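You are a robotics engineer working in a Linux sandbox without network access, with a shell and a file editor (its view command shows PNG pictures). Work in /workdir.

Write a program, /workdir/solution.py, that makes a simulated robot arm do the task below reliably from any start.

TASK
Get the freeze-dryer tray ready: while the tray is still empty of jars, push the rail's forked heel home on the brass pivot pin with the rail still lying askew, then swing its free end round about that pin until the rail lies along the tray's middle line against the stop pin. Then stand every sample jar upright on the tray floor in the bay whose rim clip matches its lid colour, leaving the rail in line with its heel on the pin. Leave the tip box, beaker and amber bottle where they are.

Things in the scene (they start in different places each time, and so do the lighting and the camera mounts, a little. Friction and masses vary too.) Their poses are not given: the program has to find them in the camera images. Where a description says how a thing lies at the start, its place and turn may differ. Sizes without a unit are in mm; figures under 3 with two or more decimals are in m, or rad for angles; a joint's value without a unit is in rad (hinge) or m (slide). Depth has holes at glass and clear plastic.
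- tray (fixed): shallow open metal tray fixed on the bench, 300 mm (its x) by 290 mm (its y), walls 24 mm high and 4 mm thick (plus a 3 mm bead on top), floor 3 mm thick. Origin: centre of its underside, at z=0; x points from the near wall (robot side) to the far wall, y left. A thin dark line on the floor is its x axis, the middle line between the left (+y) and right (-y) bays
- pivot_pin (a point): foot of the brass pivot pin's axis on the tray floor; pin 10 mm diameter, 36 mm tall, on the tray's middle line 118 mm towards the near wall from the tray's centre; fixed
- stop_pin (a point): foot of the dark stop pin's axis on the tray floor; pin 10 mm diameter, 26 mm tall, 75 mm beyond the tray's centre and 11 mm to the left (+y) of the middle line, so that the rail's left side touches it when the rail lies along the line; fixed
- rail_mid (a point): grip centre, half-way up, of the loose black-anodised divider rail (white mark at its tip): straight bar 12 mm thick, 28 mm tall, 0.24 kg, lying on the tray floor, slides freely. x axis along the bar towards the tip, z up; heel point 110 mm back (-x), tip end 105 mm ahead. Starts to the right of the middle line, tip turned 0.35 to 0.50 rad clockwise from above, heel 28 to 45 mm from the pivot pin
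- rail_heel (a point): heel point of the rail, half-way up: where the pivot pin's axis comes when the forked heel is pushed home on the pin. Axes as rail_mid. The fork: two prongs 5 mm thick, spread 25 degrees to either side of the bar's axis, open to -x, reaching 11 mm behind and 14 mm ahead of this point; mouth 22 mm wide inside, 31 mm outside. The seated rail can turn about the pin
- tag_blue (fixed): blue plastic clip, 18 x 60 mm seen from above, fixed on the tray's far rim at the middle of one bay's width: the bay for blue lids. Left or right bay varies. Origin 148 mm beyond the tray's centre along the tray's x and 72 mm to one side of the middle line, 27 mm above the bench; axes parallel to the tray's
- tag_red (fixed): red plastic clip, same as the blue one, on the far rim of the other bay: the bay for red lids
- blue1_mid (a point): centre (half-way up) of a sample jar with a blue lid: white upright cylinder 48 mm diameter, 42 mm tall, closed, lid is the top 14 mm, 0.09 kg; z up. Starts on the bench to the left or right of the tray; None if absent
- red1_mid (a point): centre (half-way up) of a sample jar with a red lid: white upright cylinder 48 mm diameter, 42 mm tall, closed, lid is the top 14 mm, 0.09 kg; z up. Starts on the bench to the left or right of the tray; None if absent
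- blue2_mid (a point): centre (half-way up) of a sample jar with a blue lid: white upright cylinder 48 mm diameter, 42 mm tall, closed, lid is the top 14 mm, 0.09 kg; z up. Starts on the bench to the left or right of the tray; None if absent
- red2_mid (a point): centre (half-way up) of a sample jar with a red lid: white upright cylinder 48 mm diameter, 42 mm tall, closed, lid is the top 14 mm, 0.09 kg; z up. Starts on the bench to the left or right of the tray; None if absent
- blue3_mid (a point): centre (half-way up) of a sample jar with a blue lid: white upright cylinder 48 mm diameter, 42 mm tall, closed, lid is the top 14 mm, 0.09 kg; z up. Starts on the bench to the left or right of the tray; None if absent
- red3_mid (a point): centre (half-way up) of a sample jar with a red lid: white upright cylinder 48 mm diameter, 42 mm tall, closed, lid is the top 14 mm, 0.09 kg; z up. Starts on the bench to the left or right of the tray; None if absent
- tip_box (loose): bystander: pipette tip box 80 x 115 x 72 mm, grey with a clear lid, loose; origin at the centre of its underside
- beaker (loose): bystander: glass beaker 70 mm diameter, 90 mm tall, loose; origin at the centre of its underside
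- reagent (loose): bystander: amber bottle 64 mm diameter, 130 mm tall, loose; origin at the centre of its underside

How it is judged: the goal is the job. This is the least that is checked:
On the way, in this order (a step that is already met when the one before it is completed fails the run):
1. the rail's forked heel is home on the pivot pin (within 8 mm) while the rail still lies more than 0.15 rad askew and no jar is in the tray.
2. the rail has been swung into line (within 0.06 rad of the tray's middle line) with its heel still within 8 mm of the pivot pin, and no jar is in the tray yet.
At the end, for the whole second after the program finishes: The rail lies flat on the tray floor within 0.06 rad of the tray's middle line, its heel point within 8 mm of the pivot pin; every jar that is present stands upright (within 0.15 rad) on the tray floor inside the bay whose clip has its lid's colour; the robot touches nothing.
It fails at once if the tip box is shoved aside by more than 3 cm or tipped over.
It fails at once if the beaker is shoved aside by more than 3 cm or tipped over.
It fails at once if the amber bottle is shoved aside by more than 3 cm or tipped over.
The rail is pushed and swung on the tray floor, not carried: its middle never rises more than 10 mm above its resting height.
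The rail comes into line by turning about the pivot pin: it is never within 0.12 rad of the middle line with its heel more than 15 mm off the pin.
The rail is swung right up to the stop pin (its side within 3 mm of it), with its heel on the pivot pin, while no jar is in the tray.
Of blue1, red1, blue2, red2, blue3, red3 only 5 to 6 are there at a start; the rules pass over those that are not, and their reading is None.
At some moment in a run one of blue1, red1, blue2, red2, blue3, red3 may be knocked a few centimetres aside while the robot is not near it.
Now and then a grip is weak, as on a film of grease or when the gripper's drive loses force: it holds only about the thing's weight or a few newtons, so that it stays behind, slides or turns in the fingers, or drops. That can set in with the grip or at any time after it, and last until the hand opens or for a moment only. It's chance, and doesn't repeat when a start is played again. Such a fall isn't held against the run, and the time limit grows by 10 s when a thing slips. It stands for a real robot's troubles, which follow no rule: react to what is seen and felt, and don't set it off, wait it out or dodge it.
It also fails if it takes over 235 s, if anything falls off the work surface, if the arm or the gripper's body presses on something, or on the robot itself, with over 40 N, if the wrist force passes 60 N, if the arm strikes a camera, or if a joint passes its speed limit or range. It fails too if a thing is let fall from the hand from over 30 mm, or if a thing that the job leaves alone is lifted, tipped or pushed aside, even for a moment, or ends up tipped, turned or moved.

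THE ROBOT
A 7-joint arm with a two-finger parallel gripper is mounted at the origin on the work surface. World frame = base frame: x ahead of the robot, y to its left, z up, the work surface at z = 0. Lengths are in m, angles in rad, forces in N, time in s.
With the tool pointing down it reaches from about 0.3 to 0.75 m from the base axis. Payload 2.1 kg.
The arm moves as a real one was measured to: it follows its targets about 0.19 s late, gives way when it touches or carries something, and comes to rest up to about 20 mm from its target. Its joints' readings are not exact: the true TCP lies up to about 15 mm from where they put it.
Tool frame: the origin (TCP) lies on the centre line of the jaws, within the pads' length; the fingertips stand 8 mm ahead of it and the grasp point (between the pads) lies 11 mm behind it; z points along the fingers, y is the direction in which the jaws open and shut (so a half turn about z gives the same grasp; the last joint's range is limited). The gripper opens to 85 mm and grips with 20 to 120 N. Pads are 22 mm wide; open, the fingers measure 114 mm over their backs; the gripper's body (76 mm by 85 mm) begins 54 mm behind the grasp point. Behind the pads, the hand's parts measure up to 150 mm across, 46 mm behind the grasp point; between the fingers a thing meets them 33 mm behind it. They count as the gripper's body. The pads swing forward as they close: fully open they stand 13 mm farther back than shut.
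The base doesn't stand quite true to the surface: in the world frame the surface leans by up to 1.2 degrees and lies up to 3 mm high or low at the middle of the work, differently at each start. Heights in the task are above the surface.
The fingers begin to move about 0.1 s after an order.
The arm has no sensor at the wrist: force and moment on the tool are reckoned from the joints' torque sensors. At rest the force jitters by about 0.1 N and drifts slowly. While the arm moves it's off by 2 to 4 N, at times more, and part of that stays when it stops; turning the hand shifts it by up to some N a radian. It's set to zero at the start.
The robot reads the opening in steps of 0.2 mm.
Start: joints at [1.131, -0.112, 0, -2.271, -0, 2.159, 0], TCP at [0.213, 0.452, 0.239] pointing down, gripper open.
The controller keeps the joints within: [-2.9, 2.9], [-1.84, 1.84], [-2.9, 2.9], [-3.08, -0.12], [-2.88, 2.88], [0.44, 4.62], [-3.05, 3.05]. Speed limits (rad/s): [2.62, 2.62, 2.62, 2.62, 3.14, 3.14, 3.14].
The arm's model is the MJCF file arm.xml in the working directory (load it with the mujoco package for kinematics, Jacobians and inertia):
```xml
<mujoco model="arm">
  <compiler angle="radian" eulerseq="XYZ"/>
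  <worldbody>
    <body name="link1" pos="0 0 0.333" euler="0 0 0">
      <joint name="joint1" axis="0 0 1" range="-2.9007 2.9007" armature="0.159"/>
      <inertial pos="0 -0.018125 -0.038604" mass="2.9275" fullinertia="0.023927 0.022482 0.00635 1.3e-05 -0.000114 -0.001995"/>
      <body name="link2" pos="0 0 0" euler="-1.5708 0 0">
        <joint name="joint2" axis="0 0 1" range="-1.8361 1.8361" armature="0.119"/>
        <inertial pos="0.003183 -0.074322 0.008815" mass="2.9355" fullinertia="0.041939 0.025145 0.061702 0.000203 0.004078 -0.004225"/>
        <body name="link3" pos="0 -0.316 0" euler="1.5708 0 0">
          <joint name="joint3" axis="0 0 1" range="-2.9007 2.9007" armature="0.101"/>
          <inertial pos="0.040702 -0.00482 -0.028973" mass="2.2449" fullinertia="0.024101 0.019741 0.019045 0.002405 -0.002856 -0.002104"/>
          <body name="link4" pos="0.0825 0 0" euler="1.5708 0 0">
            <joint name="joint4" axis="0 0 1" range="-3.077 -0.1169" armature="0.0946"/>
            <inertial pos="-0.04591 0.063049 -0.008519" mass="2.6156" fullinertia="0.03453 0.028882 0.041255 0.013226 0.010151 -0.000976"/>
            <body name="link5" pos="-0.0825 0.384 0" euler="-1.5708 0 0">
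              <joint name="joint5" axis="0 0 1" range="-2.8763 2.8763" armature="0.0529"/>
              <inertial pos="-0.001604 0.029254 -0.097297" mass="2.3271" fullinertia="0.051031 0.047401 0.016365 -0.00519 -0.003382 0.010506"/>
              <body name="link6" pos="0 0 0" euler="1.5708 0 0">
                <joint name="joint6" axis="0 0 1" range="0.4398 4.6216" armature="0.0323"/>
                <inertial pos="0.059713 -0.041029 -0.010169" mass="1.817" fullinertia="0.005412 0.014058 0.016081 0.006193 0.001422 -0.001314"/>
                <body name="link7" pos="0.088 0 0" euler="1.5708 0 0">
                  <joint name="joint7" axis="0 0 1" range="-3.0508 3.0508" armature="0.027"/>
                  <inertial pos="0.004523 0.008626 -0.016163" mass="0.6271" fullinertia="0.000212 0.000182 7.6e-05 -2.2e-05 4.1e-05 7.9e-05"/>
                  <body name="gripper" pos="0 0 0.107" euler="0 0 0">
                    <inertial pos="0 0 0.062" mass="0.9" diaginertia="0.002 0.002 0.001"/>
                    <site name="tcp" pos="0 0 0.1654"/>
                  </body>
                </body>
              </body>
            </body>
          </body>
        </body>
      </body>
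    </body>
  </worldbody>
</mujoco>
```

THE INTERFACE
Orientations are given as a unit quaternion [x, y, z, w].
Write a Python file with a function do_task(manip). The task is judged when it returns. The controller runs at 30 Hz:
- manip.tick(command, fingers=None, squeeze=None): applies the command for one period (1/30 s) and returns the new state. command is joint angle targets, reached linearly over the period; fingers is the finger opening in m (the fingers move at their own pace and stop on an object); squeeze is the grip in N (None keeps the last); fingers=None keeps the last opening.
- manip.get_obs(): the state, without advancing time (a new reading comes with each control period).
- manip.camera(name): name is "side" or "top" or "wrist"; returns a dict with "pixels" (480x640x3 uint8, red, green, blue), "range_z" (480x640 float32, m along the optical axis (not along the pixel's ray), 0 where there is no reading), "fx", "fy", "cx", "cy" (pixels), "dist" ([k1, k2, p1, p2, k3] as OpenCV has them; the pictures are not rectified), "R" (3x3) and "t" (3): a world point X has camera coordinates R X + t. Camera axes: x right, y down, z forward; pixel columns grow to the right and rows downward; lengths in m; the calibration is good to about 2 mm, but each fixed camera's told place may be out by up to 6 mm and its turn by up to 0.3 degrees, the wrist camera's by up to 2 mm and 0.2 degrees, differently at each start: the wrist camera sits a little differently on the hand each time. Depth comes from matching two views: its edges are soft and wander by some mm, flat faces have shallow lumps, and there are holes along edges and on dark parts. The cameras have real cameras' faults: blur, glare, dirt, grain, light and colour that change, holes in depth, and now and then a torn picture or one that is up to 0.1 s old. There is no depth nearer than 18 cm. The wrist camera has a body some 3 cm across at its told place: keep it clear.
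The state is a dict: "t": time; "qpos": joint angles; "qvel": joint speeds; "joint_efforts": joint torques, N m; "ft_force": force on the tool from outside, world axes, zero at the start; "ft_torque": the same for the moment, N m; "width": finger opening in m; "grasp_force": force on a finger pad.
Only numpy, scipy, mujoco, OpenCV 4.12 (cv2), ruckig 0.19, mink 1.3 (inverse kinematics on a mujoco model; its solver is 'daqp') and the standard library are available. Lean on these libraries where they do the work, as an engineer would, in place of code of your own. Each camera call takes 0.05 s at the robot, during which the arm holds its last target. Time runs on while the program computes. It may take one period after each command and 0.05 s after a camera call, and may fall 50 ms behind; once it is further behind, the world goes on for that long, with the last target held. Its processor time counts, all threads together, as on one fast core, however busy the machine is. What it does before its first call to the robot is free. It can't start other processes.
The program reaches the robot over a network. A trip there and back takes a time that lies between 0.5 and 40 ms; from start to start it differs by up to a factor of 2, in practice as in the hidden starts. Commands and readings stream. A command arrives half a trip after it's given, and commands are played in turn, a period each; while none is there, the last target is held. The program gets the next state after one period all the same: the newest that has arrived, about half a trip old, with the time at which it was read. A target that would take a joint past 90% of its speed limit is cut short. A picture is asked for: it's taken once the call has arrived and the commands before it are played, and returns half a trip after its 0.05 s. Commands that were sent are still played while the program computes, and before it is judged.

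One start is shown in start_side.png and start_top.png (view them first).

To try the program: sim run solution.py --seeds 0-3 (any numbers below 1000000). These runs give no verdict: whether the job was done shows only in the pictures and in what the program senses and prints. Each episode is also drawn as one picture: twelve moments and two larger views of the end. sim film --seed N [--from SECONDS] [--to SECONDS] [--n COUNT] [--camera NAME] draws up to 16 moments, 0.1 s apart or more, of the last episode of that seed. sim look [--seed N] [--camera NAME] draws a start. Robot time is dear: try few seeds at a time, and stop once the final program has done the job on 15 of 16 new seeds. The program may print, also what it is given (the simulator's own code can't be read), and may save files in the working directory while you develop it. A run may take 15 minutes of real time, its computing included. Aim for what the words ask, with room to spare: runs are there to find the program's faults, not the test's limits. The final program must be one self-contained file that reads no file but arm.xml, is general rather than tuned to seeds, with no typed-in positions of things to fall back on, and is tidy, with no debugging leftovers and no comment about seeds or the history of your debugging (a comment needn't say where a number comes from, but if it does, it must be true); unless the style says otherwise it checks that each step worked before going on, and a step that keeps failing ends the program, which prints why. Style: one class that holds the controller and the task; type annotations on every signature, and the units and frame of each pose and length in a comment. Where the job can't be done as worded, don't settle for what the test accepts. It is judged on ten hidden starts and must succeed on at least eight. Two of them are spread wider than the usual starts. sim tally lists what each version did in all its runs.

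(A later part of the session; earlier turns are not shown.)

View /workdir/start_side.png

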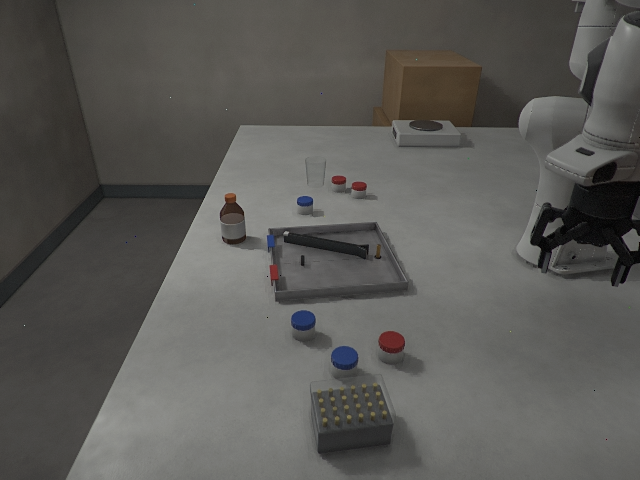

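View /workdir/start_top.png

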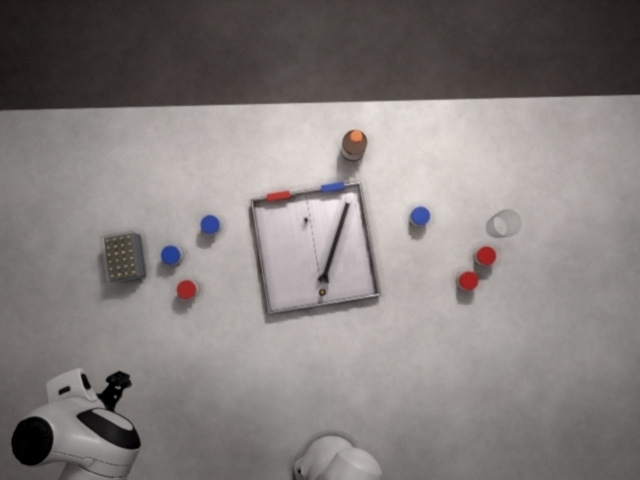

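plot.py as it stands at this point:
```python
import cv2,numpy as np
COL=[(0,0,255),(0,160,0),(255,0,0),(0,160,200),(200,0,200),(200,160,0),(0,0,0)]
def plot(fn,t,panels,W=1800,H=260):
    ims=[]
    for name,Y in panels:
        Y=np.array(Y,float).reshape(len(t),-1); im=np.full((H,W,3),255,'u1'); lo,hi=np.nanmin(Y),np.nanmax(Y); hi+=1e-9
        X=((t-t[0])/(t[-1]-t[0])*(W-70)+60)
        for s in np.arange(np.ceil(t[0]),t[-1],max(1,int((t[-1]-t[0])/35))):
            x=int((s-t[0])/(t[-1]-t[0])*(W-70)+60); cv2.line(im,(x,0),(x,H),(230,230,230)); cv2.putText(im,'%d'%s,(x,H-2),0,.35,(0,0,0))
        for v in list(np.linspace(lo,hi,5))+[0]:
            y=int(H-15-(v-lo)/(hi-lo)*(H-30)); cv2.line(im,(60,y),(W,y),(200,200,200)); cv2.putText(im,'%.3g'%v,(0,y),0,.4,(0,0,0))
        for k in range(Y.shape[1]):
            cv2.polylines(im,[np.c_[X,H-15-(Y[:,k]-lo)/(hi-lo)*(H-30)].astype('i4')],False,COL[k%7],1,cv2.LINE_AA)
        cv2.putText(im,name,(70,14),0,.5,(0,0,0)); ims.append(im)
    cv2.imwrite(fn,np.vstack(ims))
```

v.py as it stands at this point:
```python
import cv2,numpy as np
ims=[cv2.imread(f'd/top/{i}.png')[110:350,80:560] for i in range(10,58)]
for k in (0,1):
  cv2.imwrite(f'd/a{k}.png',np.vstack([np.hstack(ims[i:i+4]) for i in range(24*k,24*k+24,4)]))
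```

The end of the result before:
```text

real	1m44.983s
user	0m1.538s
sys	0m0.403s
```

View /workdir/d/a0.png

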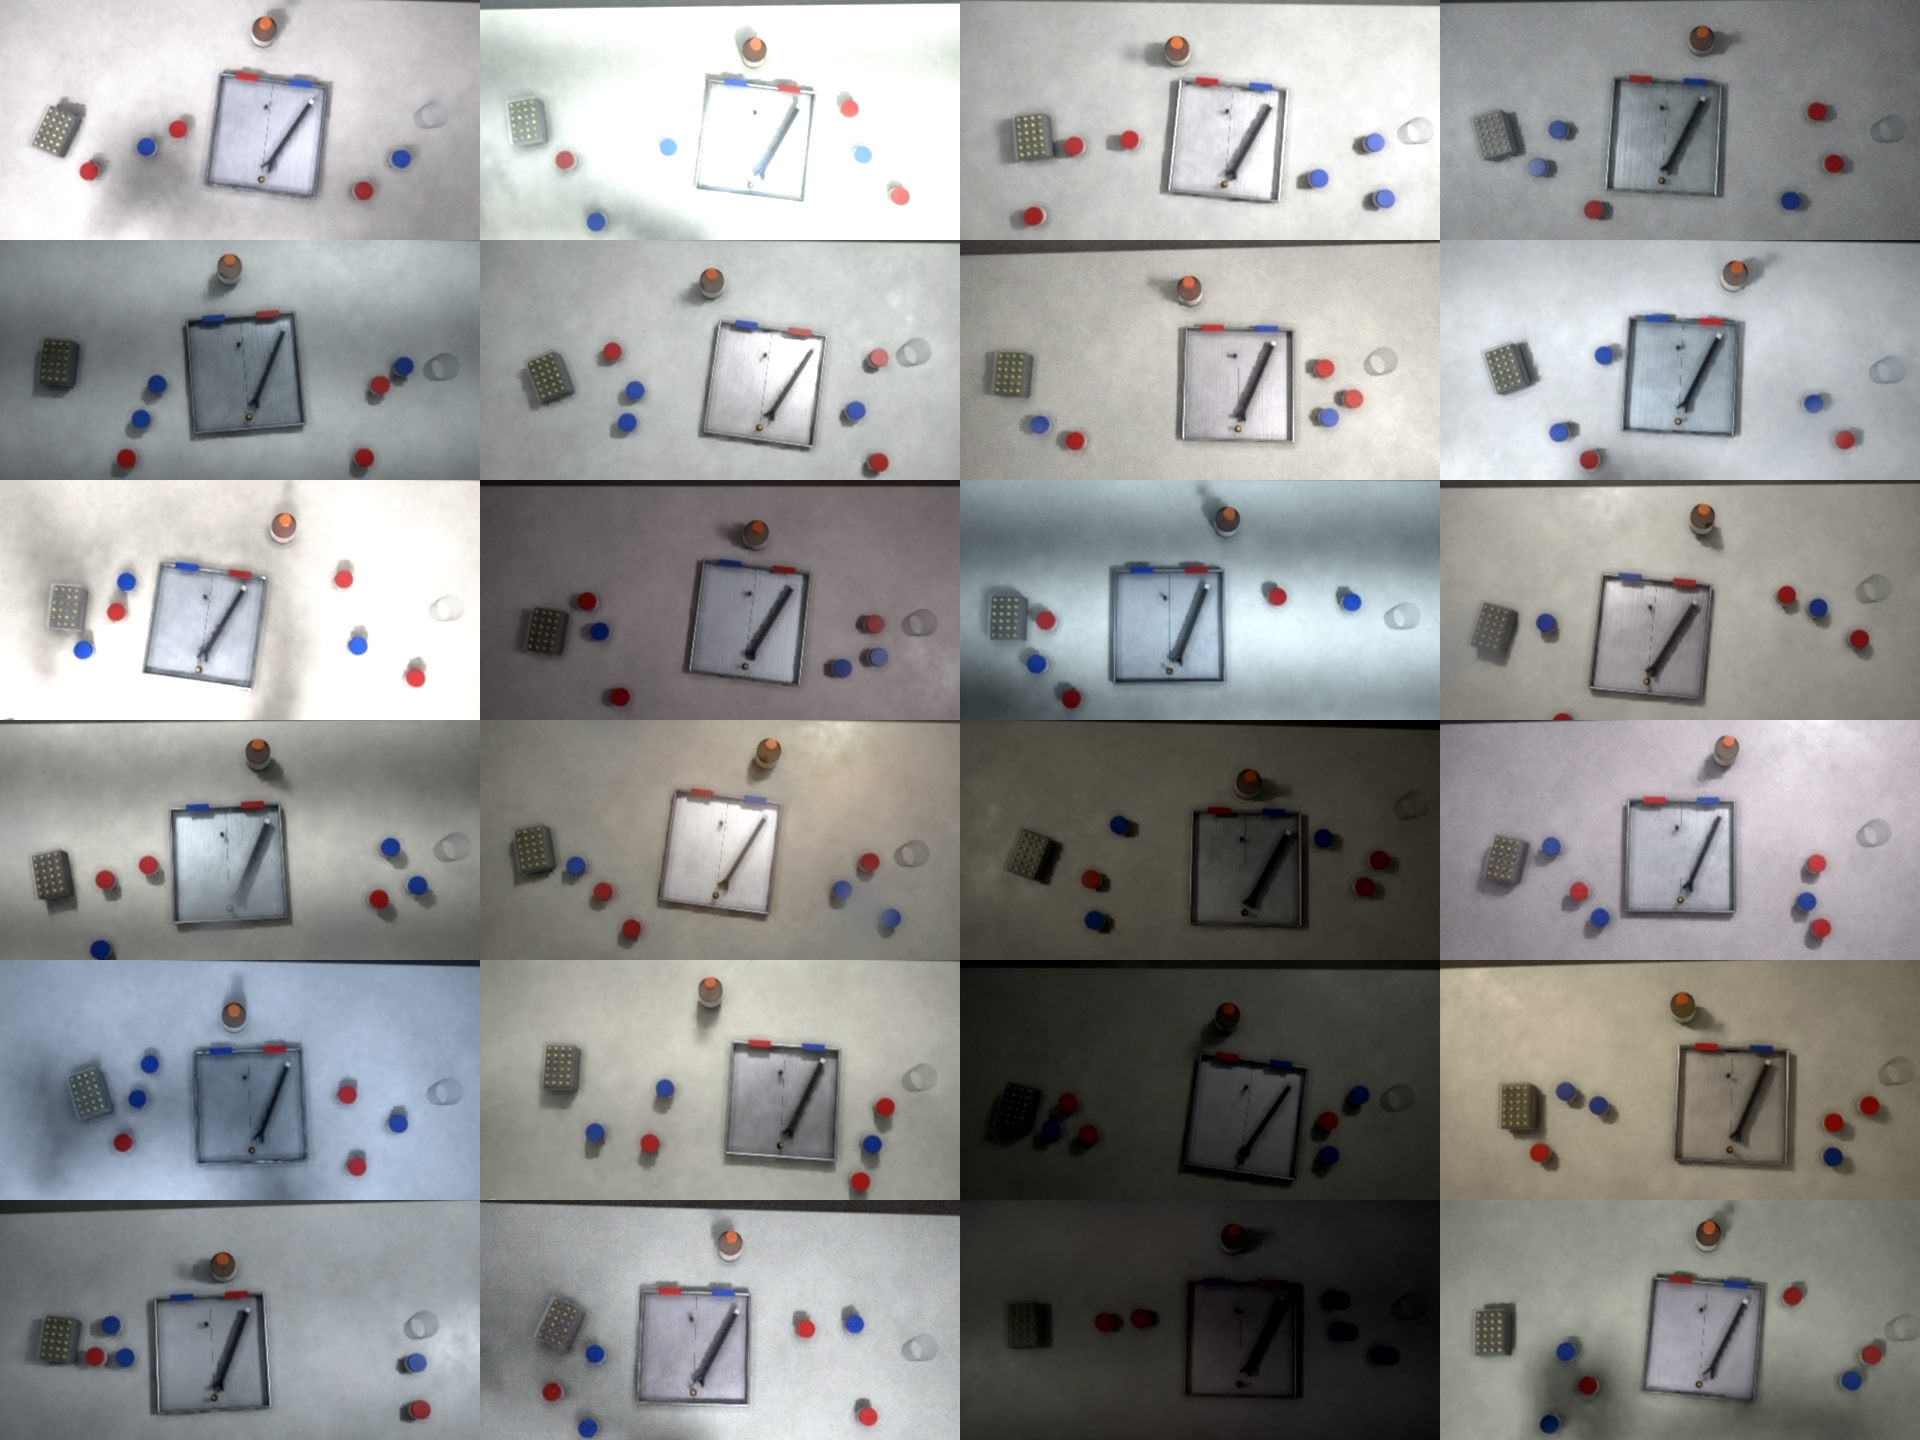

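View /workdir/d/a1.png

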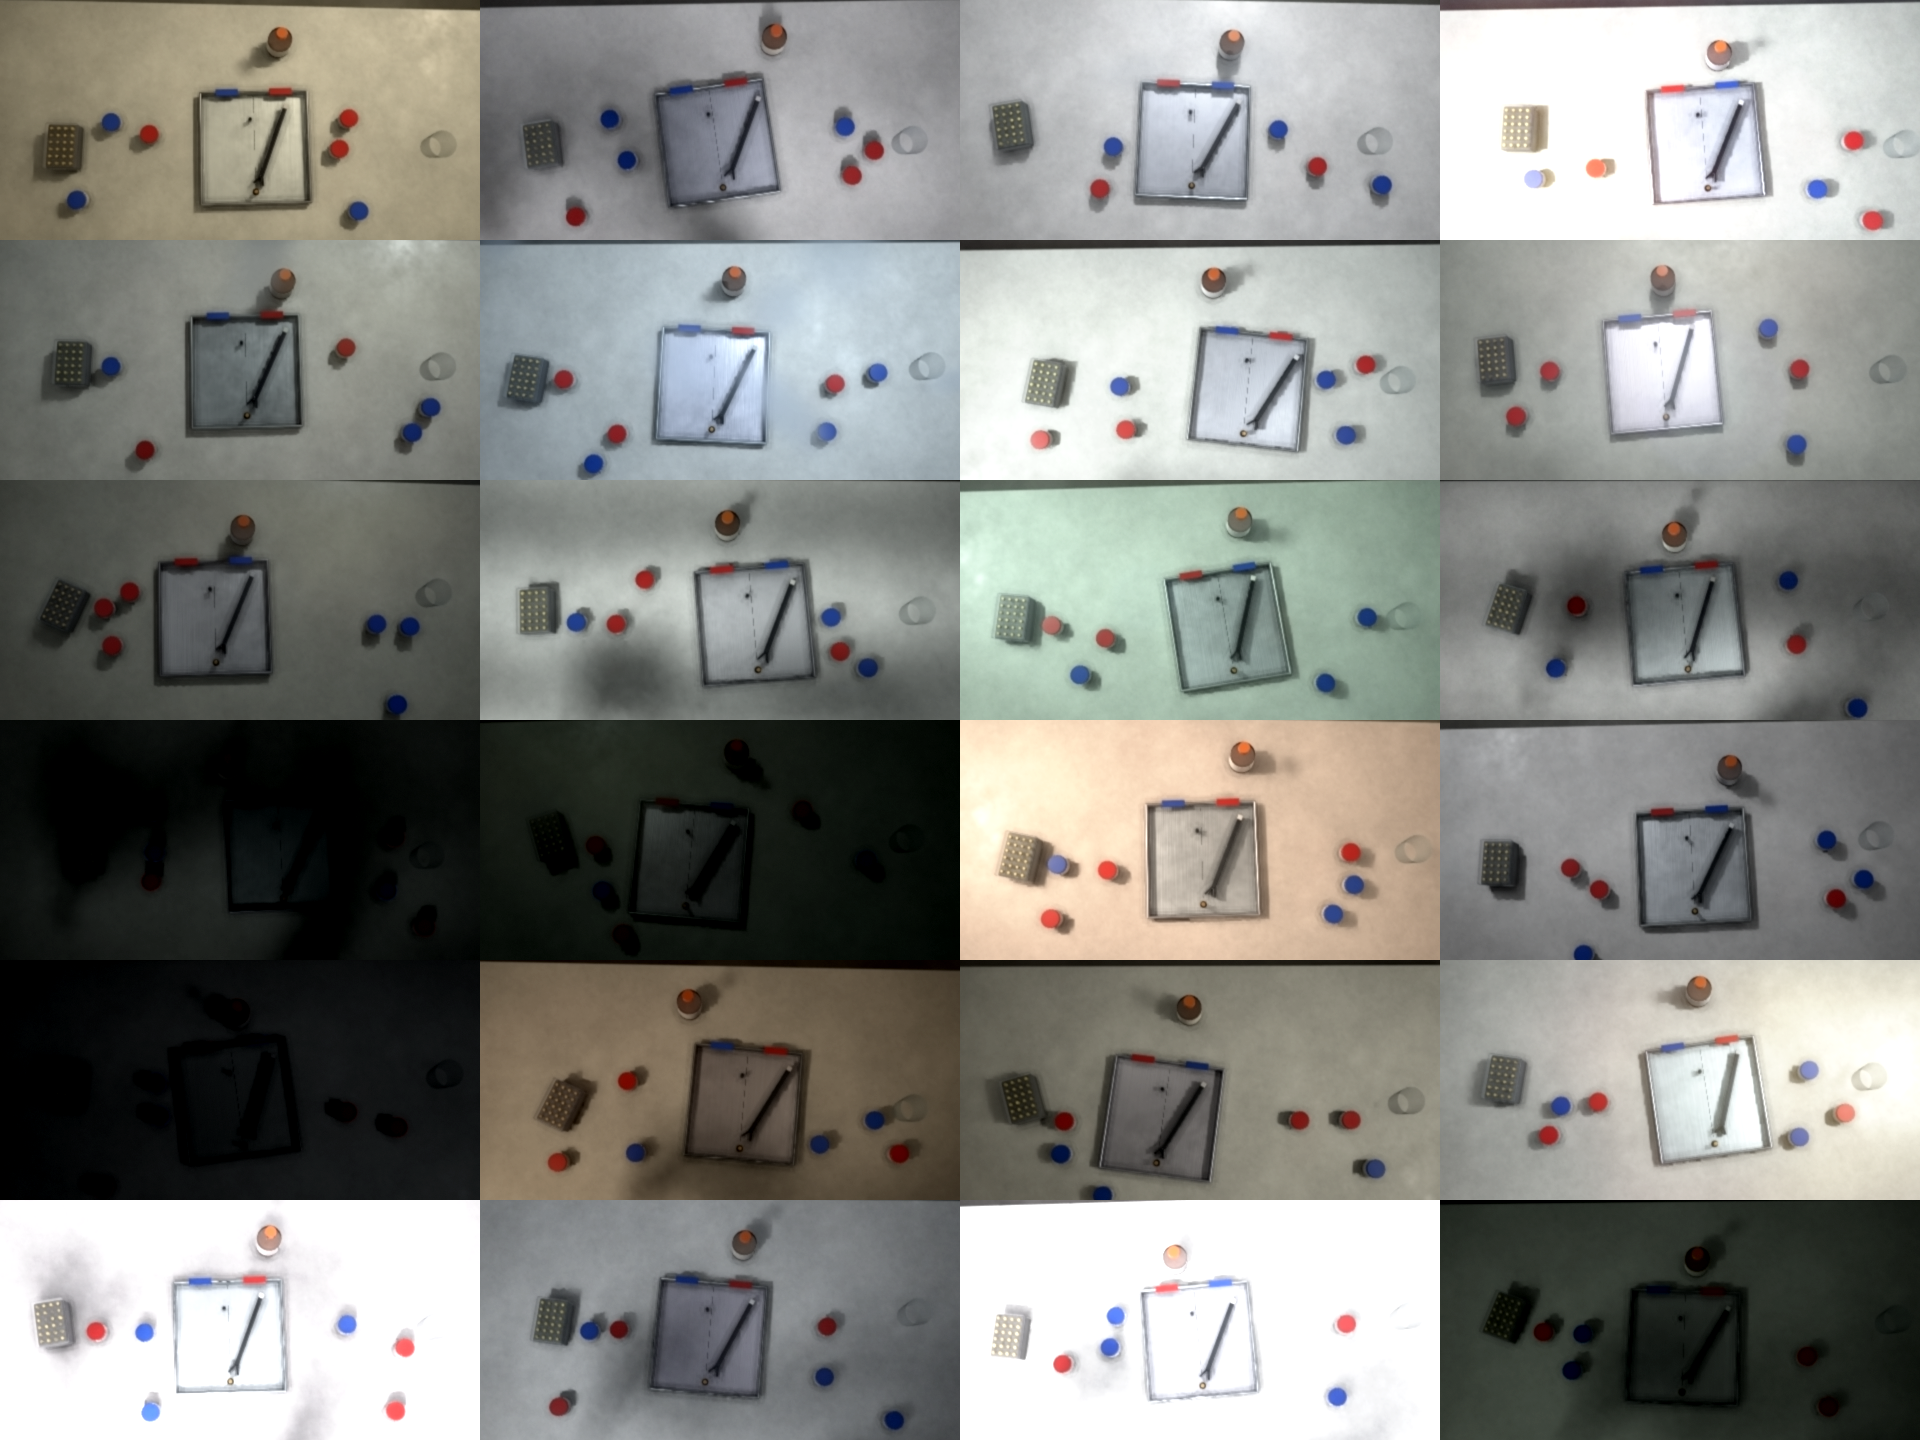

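```bash
cd /workdir; cat > cap2.py <<'E'
import numpy as np, pickle, time, mujoco
from scipy.spatial.transform import Rotation as Ro
E
sed -n 3,15p ident.py >> cap2.py; cat >> cap2.py <<'E'
def do_task(m):
    o=m.get_obs(); q=o['qpos'].copy(); log=[]; pics=[]
    st={'q':q,'p':fk(q)[0],'y':1.131,'I':np.zeros(6),'o':o}; hist=[(st['p'],down(1.131))]*7
    def tick(p,R):
        hist.append((p,R)); a,B,_=fk(st['o']['qpos']); pd,Rd=hist[-7]
        e=np.r_[pd-a,Ro.from_matrix(Rd@B.T).as_rotvec()]
        lim=np.array([.004]*3+[.015]*3)
        st['I']+=4/30*np.clip(e,-lim,lim)
        st['q']=ik(p+st['I'][:3],Ro.from_rotvec(st['I'][3:]).as_matrix()@R,st['q'])
        st['o']=m.tick(st['q']); log.append((e,st['I'].copy(),st['o']))
    def go(p,y,T,hold=.8):
        p=np.array(p); n=int(T*30)
        for i in range(1,n+1):
            s=i/n; s=s**3*(10-15*s+6*s*s)
            tick(st['p']+s*(p-st['p']),down(st['y']+s*(y-st['y'])))
        st['p']=p; st['y']=y
        for i in range(int(hold*30)): tick(p,down(y))
    def snap(*ns):
        for n in ns: pics.append((n,m.camera(n),m.get_obs()))
    snap('top','top','top','side','side','side')
    go([.55,0,.37],0,2.2); snap('wrist','wrist','wrist')
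    go([.51,-.03,.16],-.4,1.5); snap('wrist','wrist','wrist')
    go([.51,-.33,.16],-.6,1.5); snap('wrist','wrist')
    go([.30,0,.25],0,1.7); snap('top','side')
    pickle.dump((log,pics),open('d/c2_%d.pkl'%(time.time()*1000%1e8),'wb'))
E
for s in 46 50 47 32 11 56 37 28; do sim run cap2.py --seeds $s-$s | head -1; mv d/c2_*.pkl d/s$s.pkl; done
cat > v.py <<'E'
import cv2,numpy as np,pickle
from plot import plot
def hm(c):
    z=c['range_z'];u,v=np.meshgrid(np.arange(640),np.arange(480))
    P=np.stack([(u-c['cx'])/c['fx']*z,(v-c['cy'])/c['fy']*z,z],-1);W=(P-c['t'])@c['R']
    h=cv2.applyColorMap(np.clip((W[...,2]+.02)/.1*255,0,255).astype('u1'),cv2.COLORMAP_JET); h[z==0]=0;return h
rows=[]
for s in (46,50,47,32,11,56,37,28):
    log,pics=pickle.load(open(f'd/s{s}.pkl','rb')); I=lambda i:pics[i][1]['pixels'][...,::-1]
    rows.append(cv2.resize(np.hstack([I(14),hm(pics[14][1]),I(3),I(8),I(11),I(13)]),None,fx=.55,fy=.55,interpolation=cv2.INTER_AREA))
cv2.imwrite('d/a.png',np.vstack(rows))
t=np.array([l[2]['t'] for l in log]);E=np.array([l[0] for l in log]);I=np.array([l[1] for l in log])
plot('d/p0.png',t,[('e',E[:,:3]*1e3),('er',E[:,3:]),('I',I[:,:3]*1e3),('Ir',I[:,3:])])
E
python v.py
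```

View /workdir/d/a.png

View /workdir/d/p0.png

```text
seed 46: stopped at 0.37 s: the program stopped with an error, or used up its computing time (0.37 s)
seed 50: stopped at 0.41 s: the program stopped with an error, or used up its computing time (0.41 s)
seed 47: stopped at 0.42 s: the program stopped with an error, or used up its computing time (0.42 s)
seed 32: stopped at 0.39 s: the program stopped with an error, or used up its computing time (0.39 s)
seed 11: stopped at 0.41 s: the program stopped with an error, or used up its computing time (0.41 s)
seed 56: stopped at 0.39 s: the program stopped with an error, or used up its computing time (0.39 s)
seed 37: stopped at 0.43 s: the program stopped with an error, or used up its computing time (0.43 s)
seed 28: stopped at 0.37 s: the program stopped with an error, or used up its computing time (0.37 s)
mv: cannot stat 'd/c2_*.pkl': No such file or directory
mv: cannot stat 'd/c2_*.pkl': No such file or directory
mv: cannot stat 'd/c2_*.pkl': No such file or directory
mv: cannot stat 'd/c2_*.pkl': No such file or directory
mv: cannot stat 'd/c2_*.pkl': No such file or directory
mv: cannot stat 'd/c2_*.pkl': No such file or directory
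mv: cannot stat 'd/c2_*.pkl': No such file or directory
mv: cannot stat 'd/c2_*.pkl': No such file or directory
Traceback (most recent call last):
  File "/workdir/v.py", line 9, in <module>
    log,pics=pickle.load(open(f'd/s{s}.pkl','rb')); I=lambda i:pics[i][1]['pixels'][...,::-1]
                         ~~~~^^^^^^^^^^^^^^^^^^^^
FileNotFoundError: [Errno 2] No such file or directory: 'd/s46.pkl'
```

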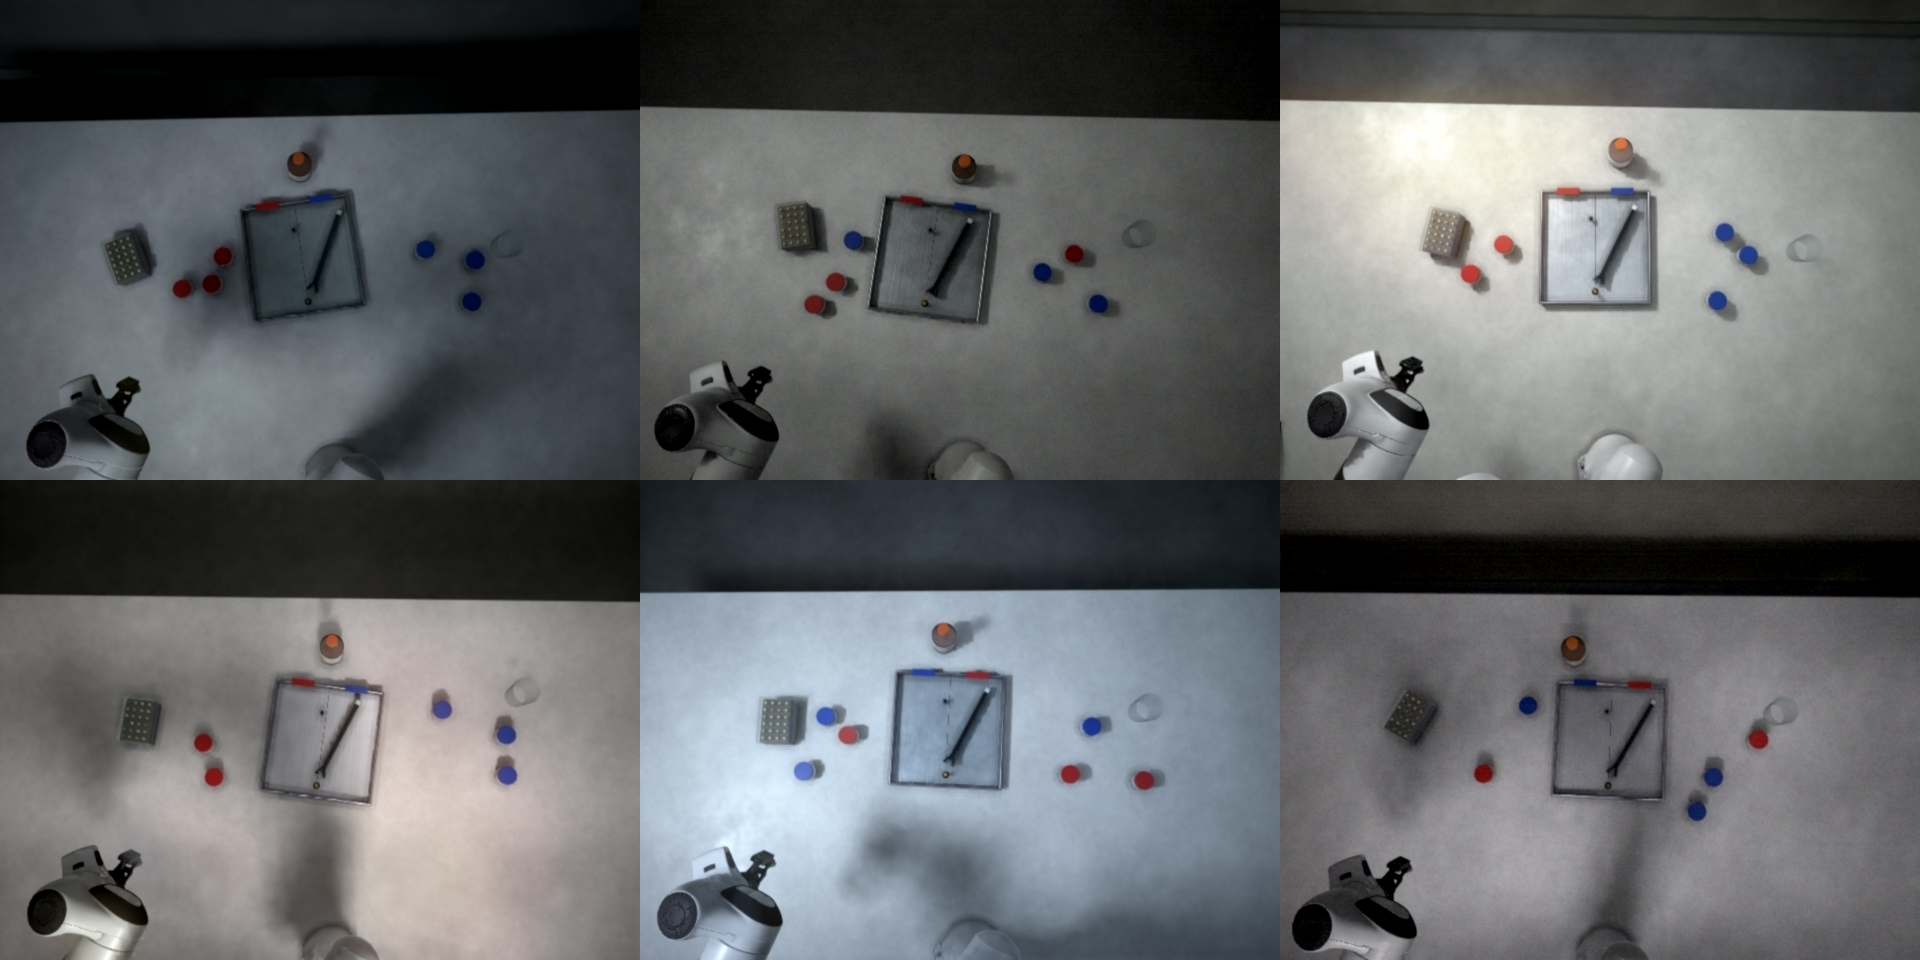

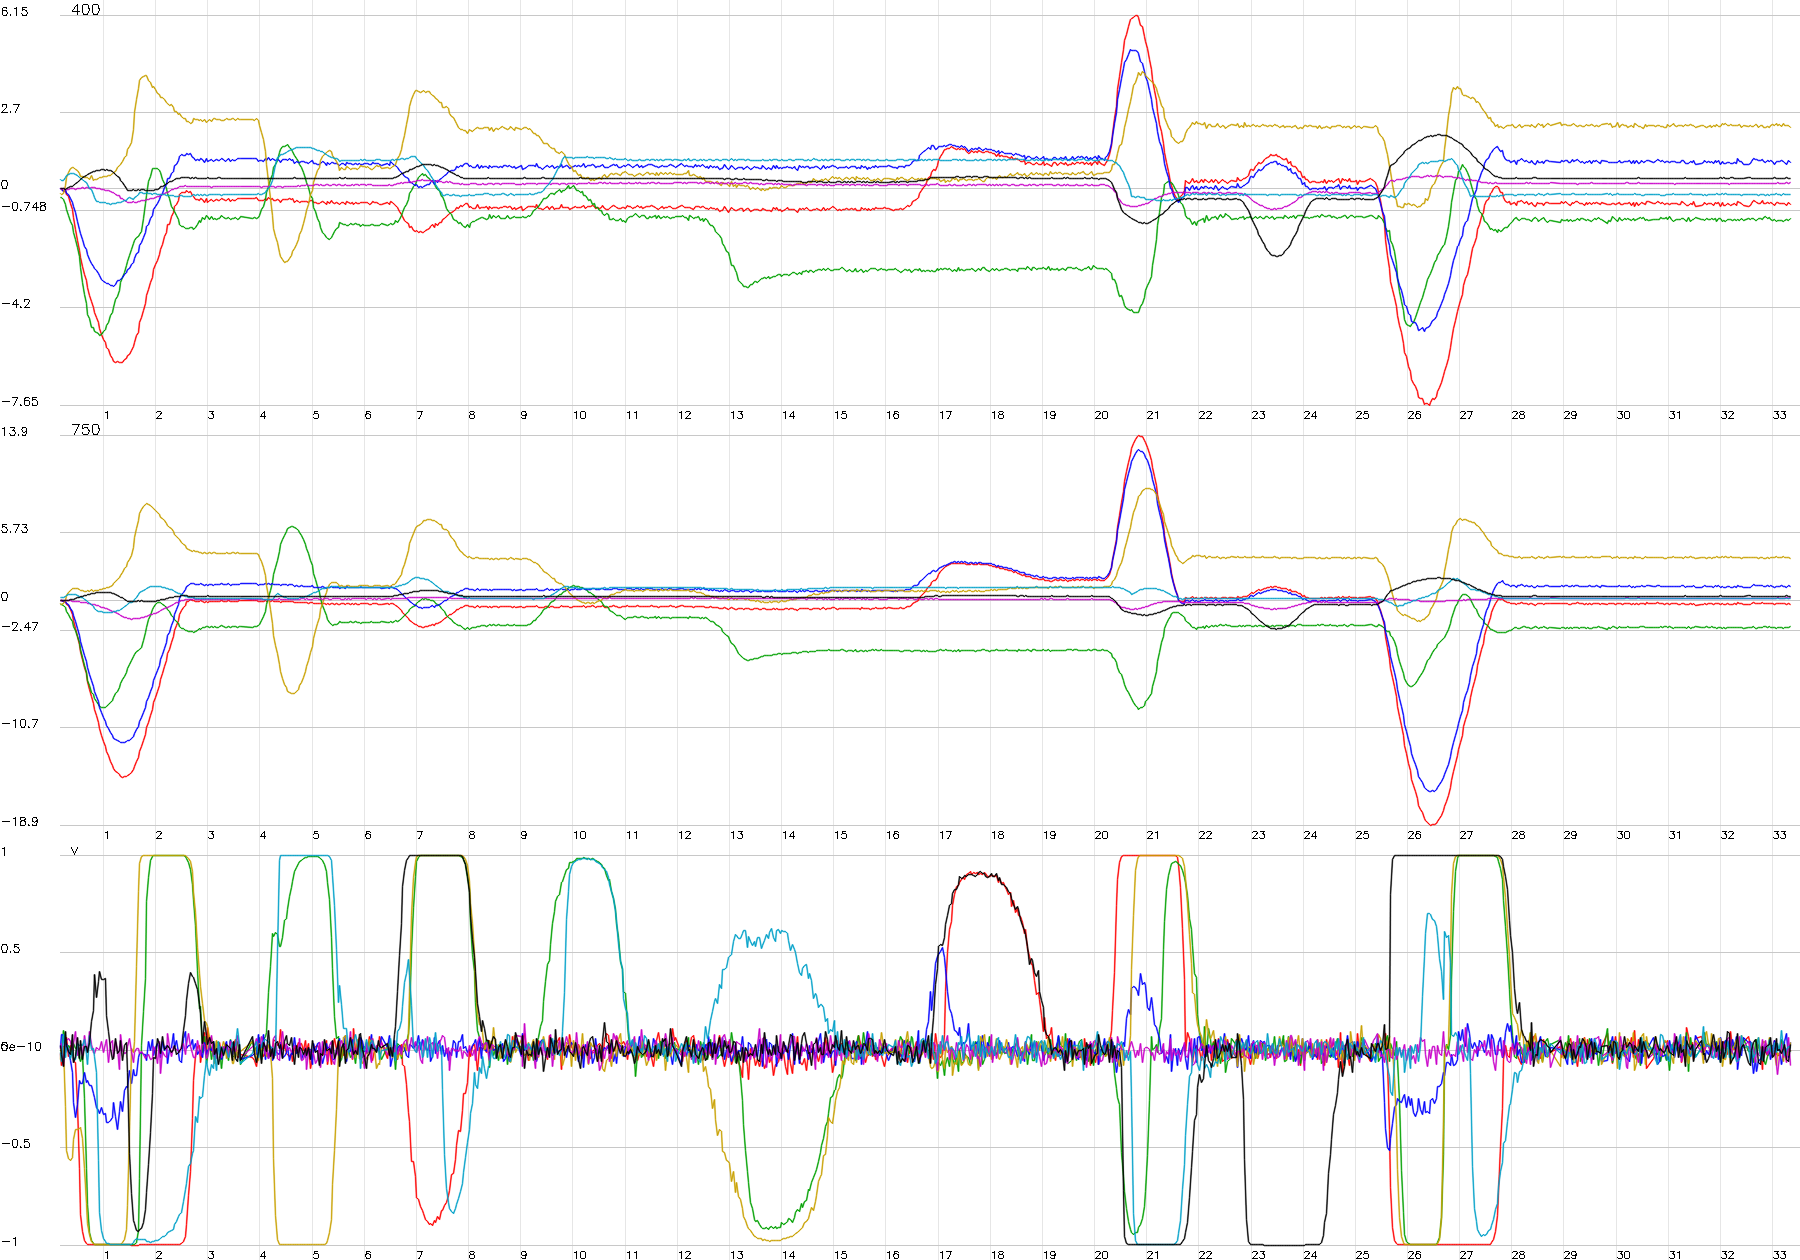

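```bash
cd /workdir; sed -i 's/^def do_task/    return q\ndef do_task/' cap2.py; sed -n 8,20p cap2.py
for s in 46 50 47 32 11 56 37 28; do sim run cap2.py --seeds $s-$s | head -1; mv d/c2_*.pkl d/s$s.pkl || break; done; python v.py
```

```text
def down(y): return Ro.from_euler('z',y).as_matrix()@np.diag([1,-1,-1.])
def ik(p,R,q):
    q=q.copy()
    for i in range(30):
        a,B,J=fk(q); e=np.r_[p-a,Ro.from_matrix(R@B.T).as_rotvec()]
        J=np.vstack([J,np.eye(7)[2]]); e=np.r_[e,-q[2]]
        q+=np.clip(np.linalg.solve(J.T@J+1e-5*np.eye(7),J.T@e),-.3,.3)
        if abs(e).max()<1e-5: break
    return q
def do_task(m):
    o=m.get_obs(); q=o['qpos'].copy(); log=[]; pics=[]
    st={'q':q,'p':fk(q)[0],'y':1.131,'I':np.zeros(6),'o':o}; hist=[(st['p'],down(1.131))]*7
    def tick(p,R):
seed 46: ran (12.38 s)
seed 50: ran (12.49 s)
seed 47: ran (12.5 s)
seed 32: ran (12.43 s)
seed 11: ran (12.49 s)
seed 56: ran (12.45 s)
seed 37: ran (12.62 s, 0.06 s of it while the program computed)
seed 28: ran (12.41 s)
```

View /workdir/d/a.png

View /workdir/d/p0.png

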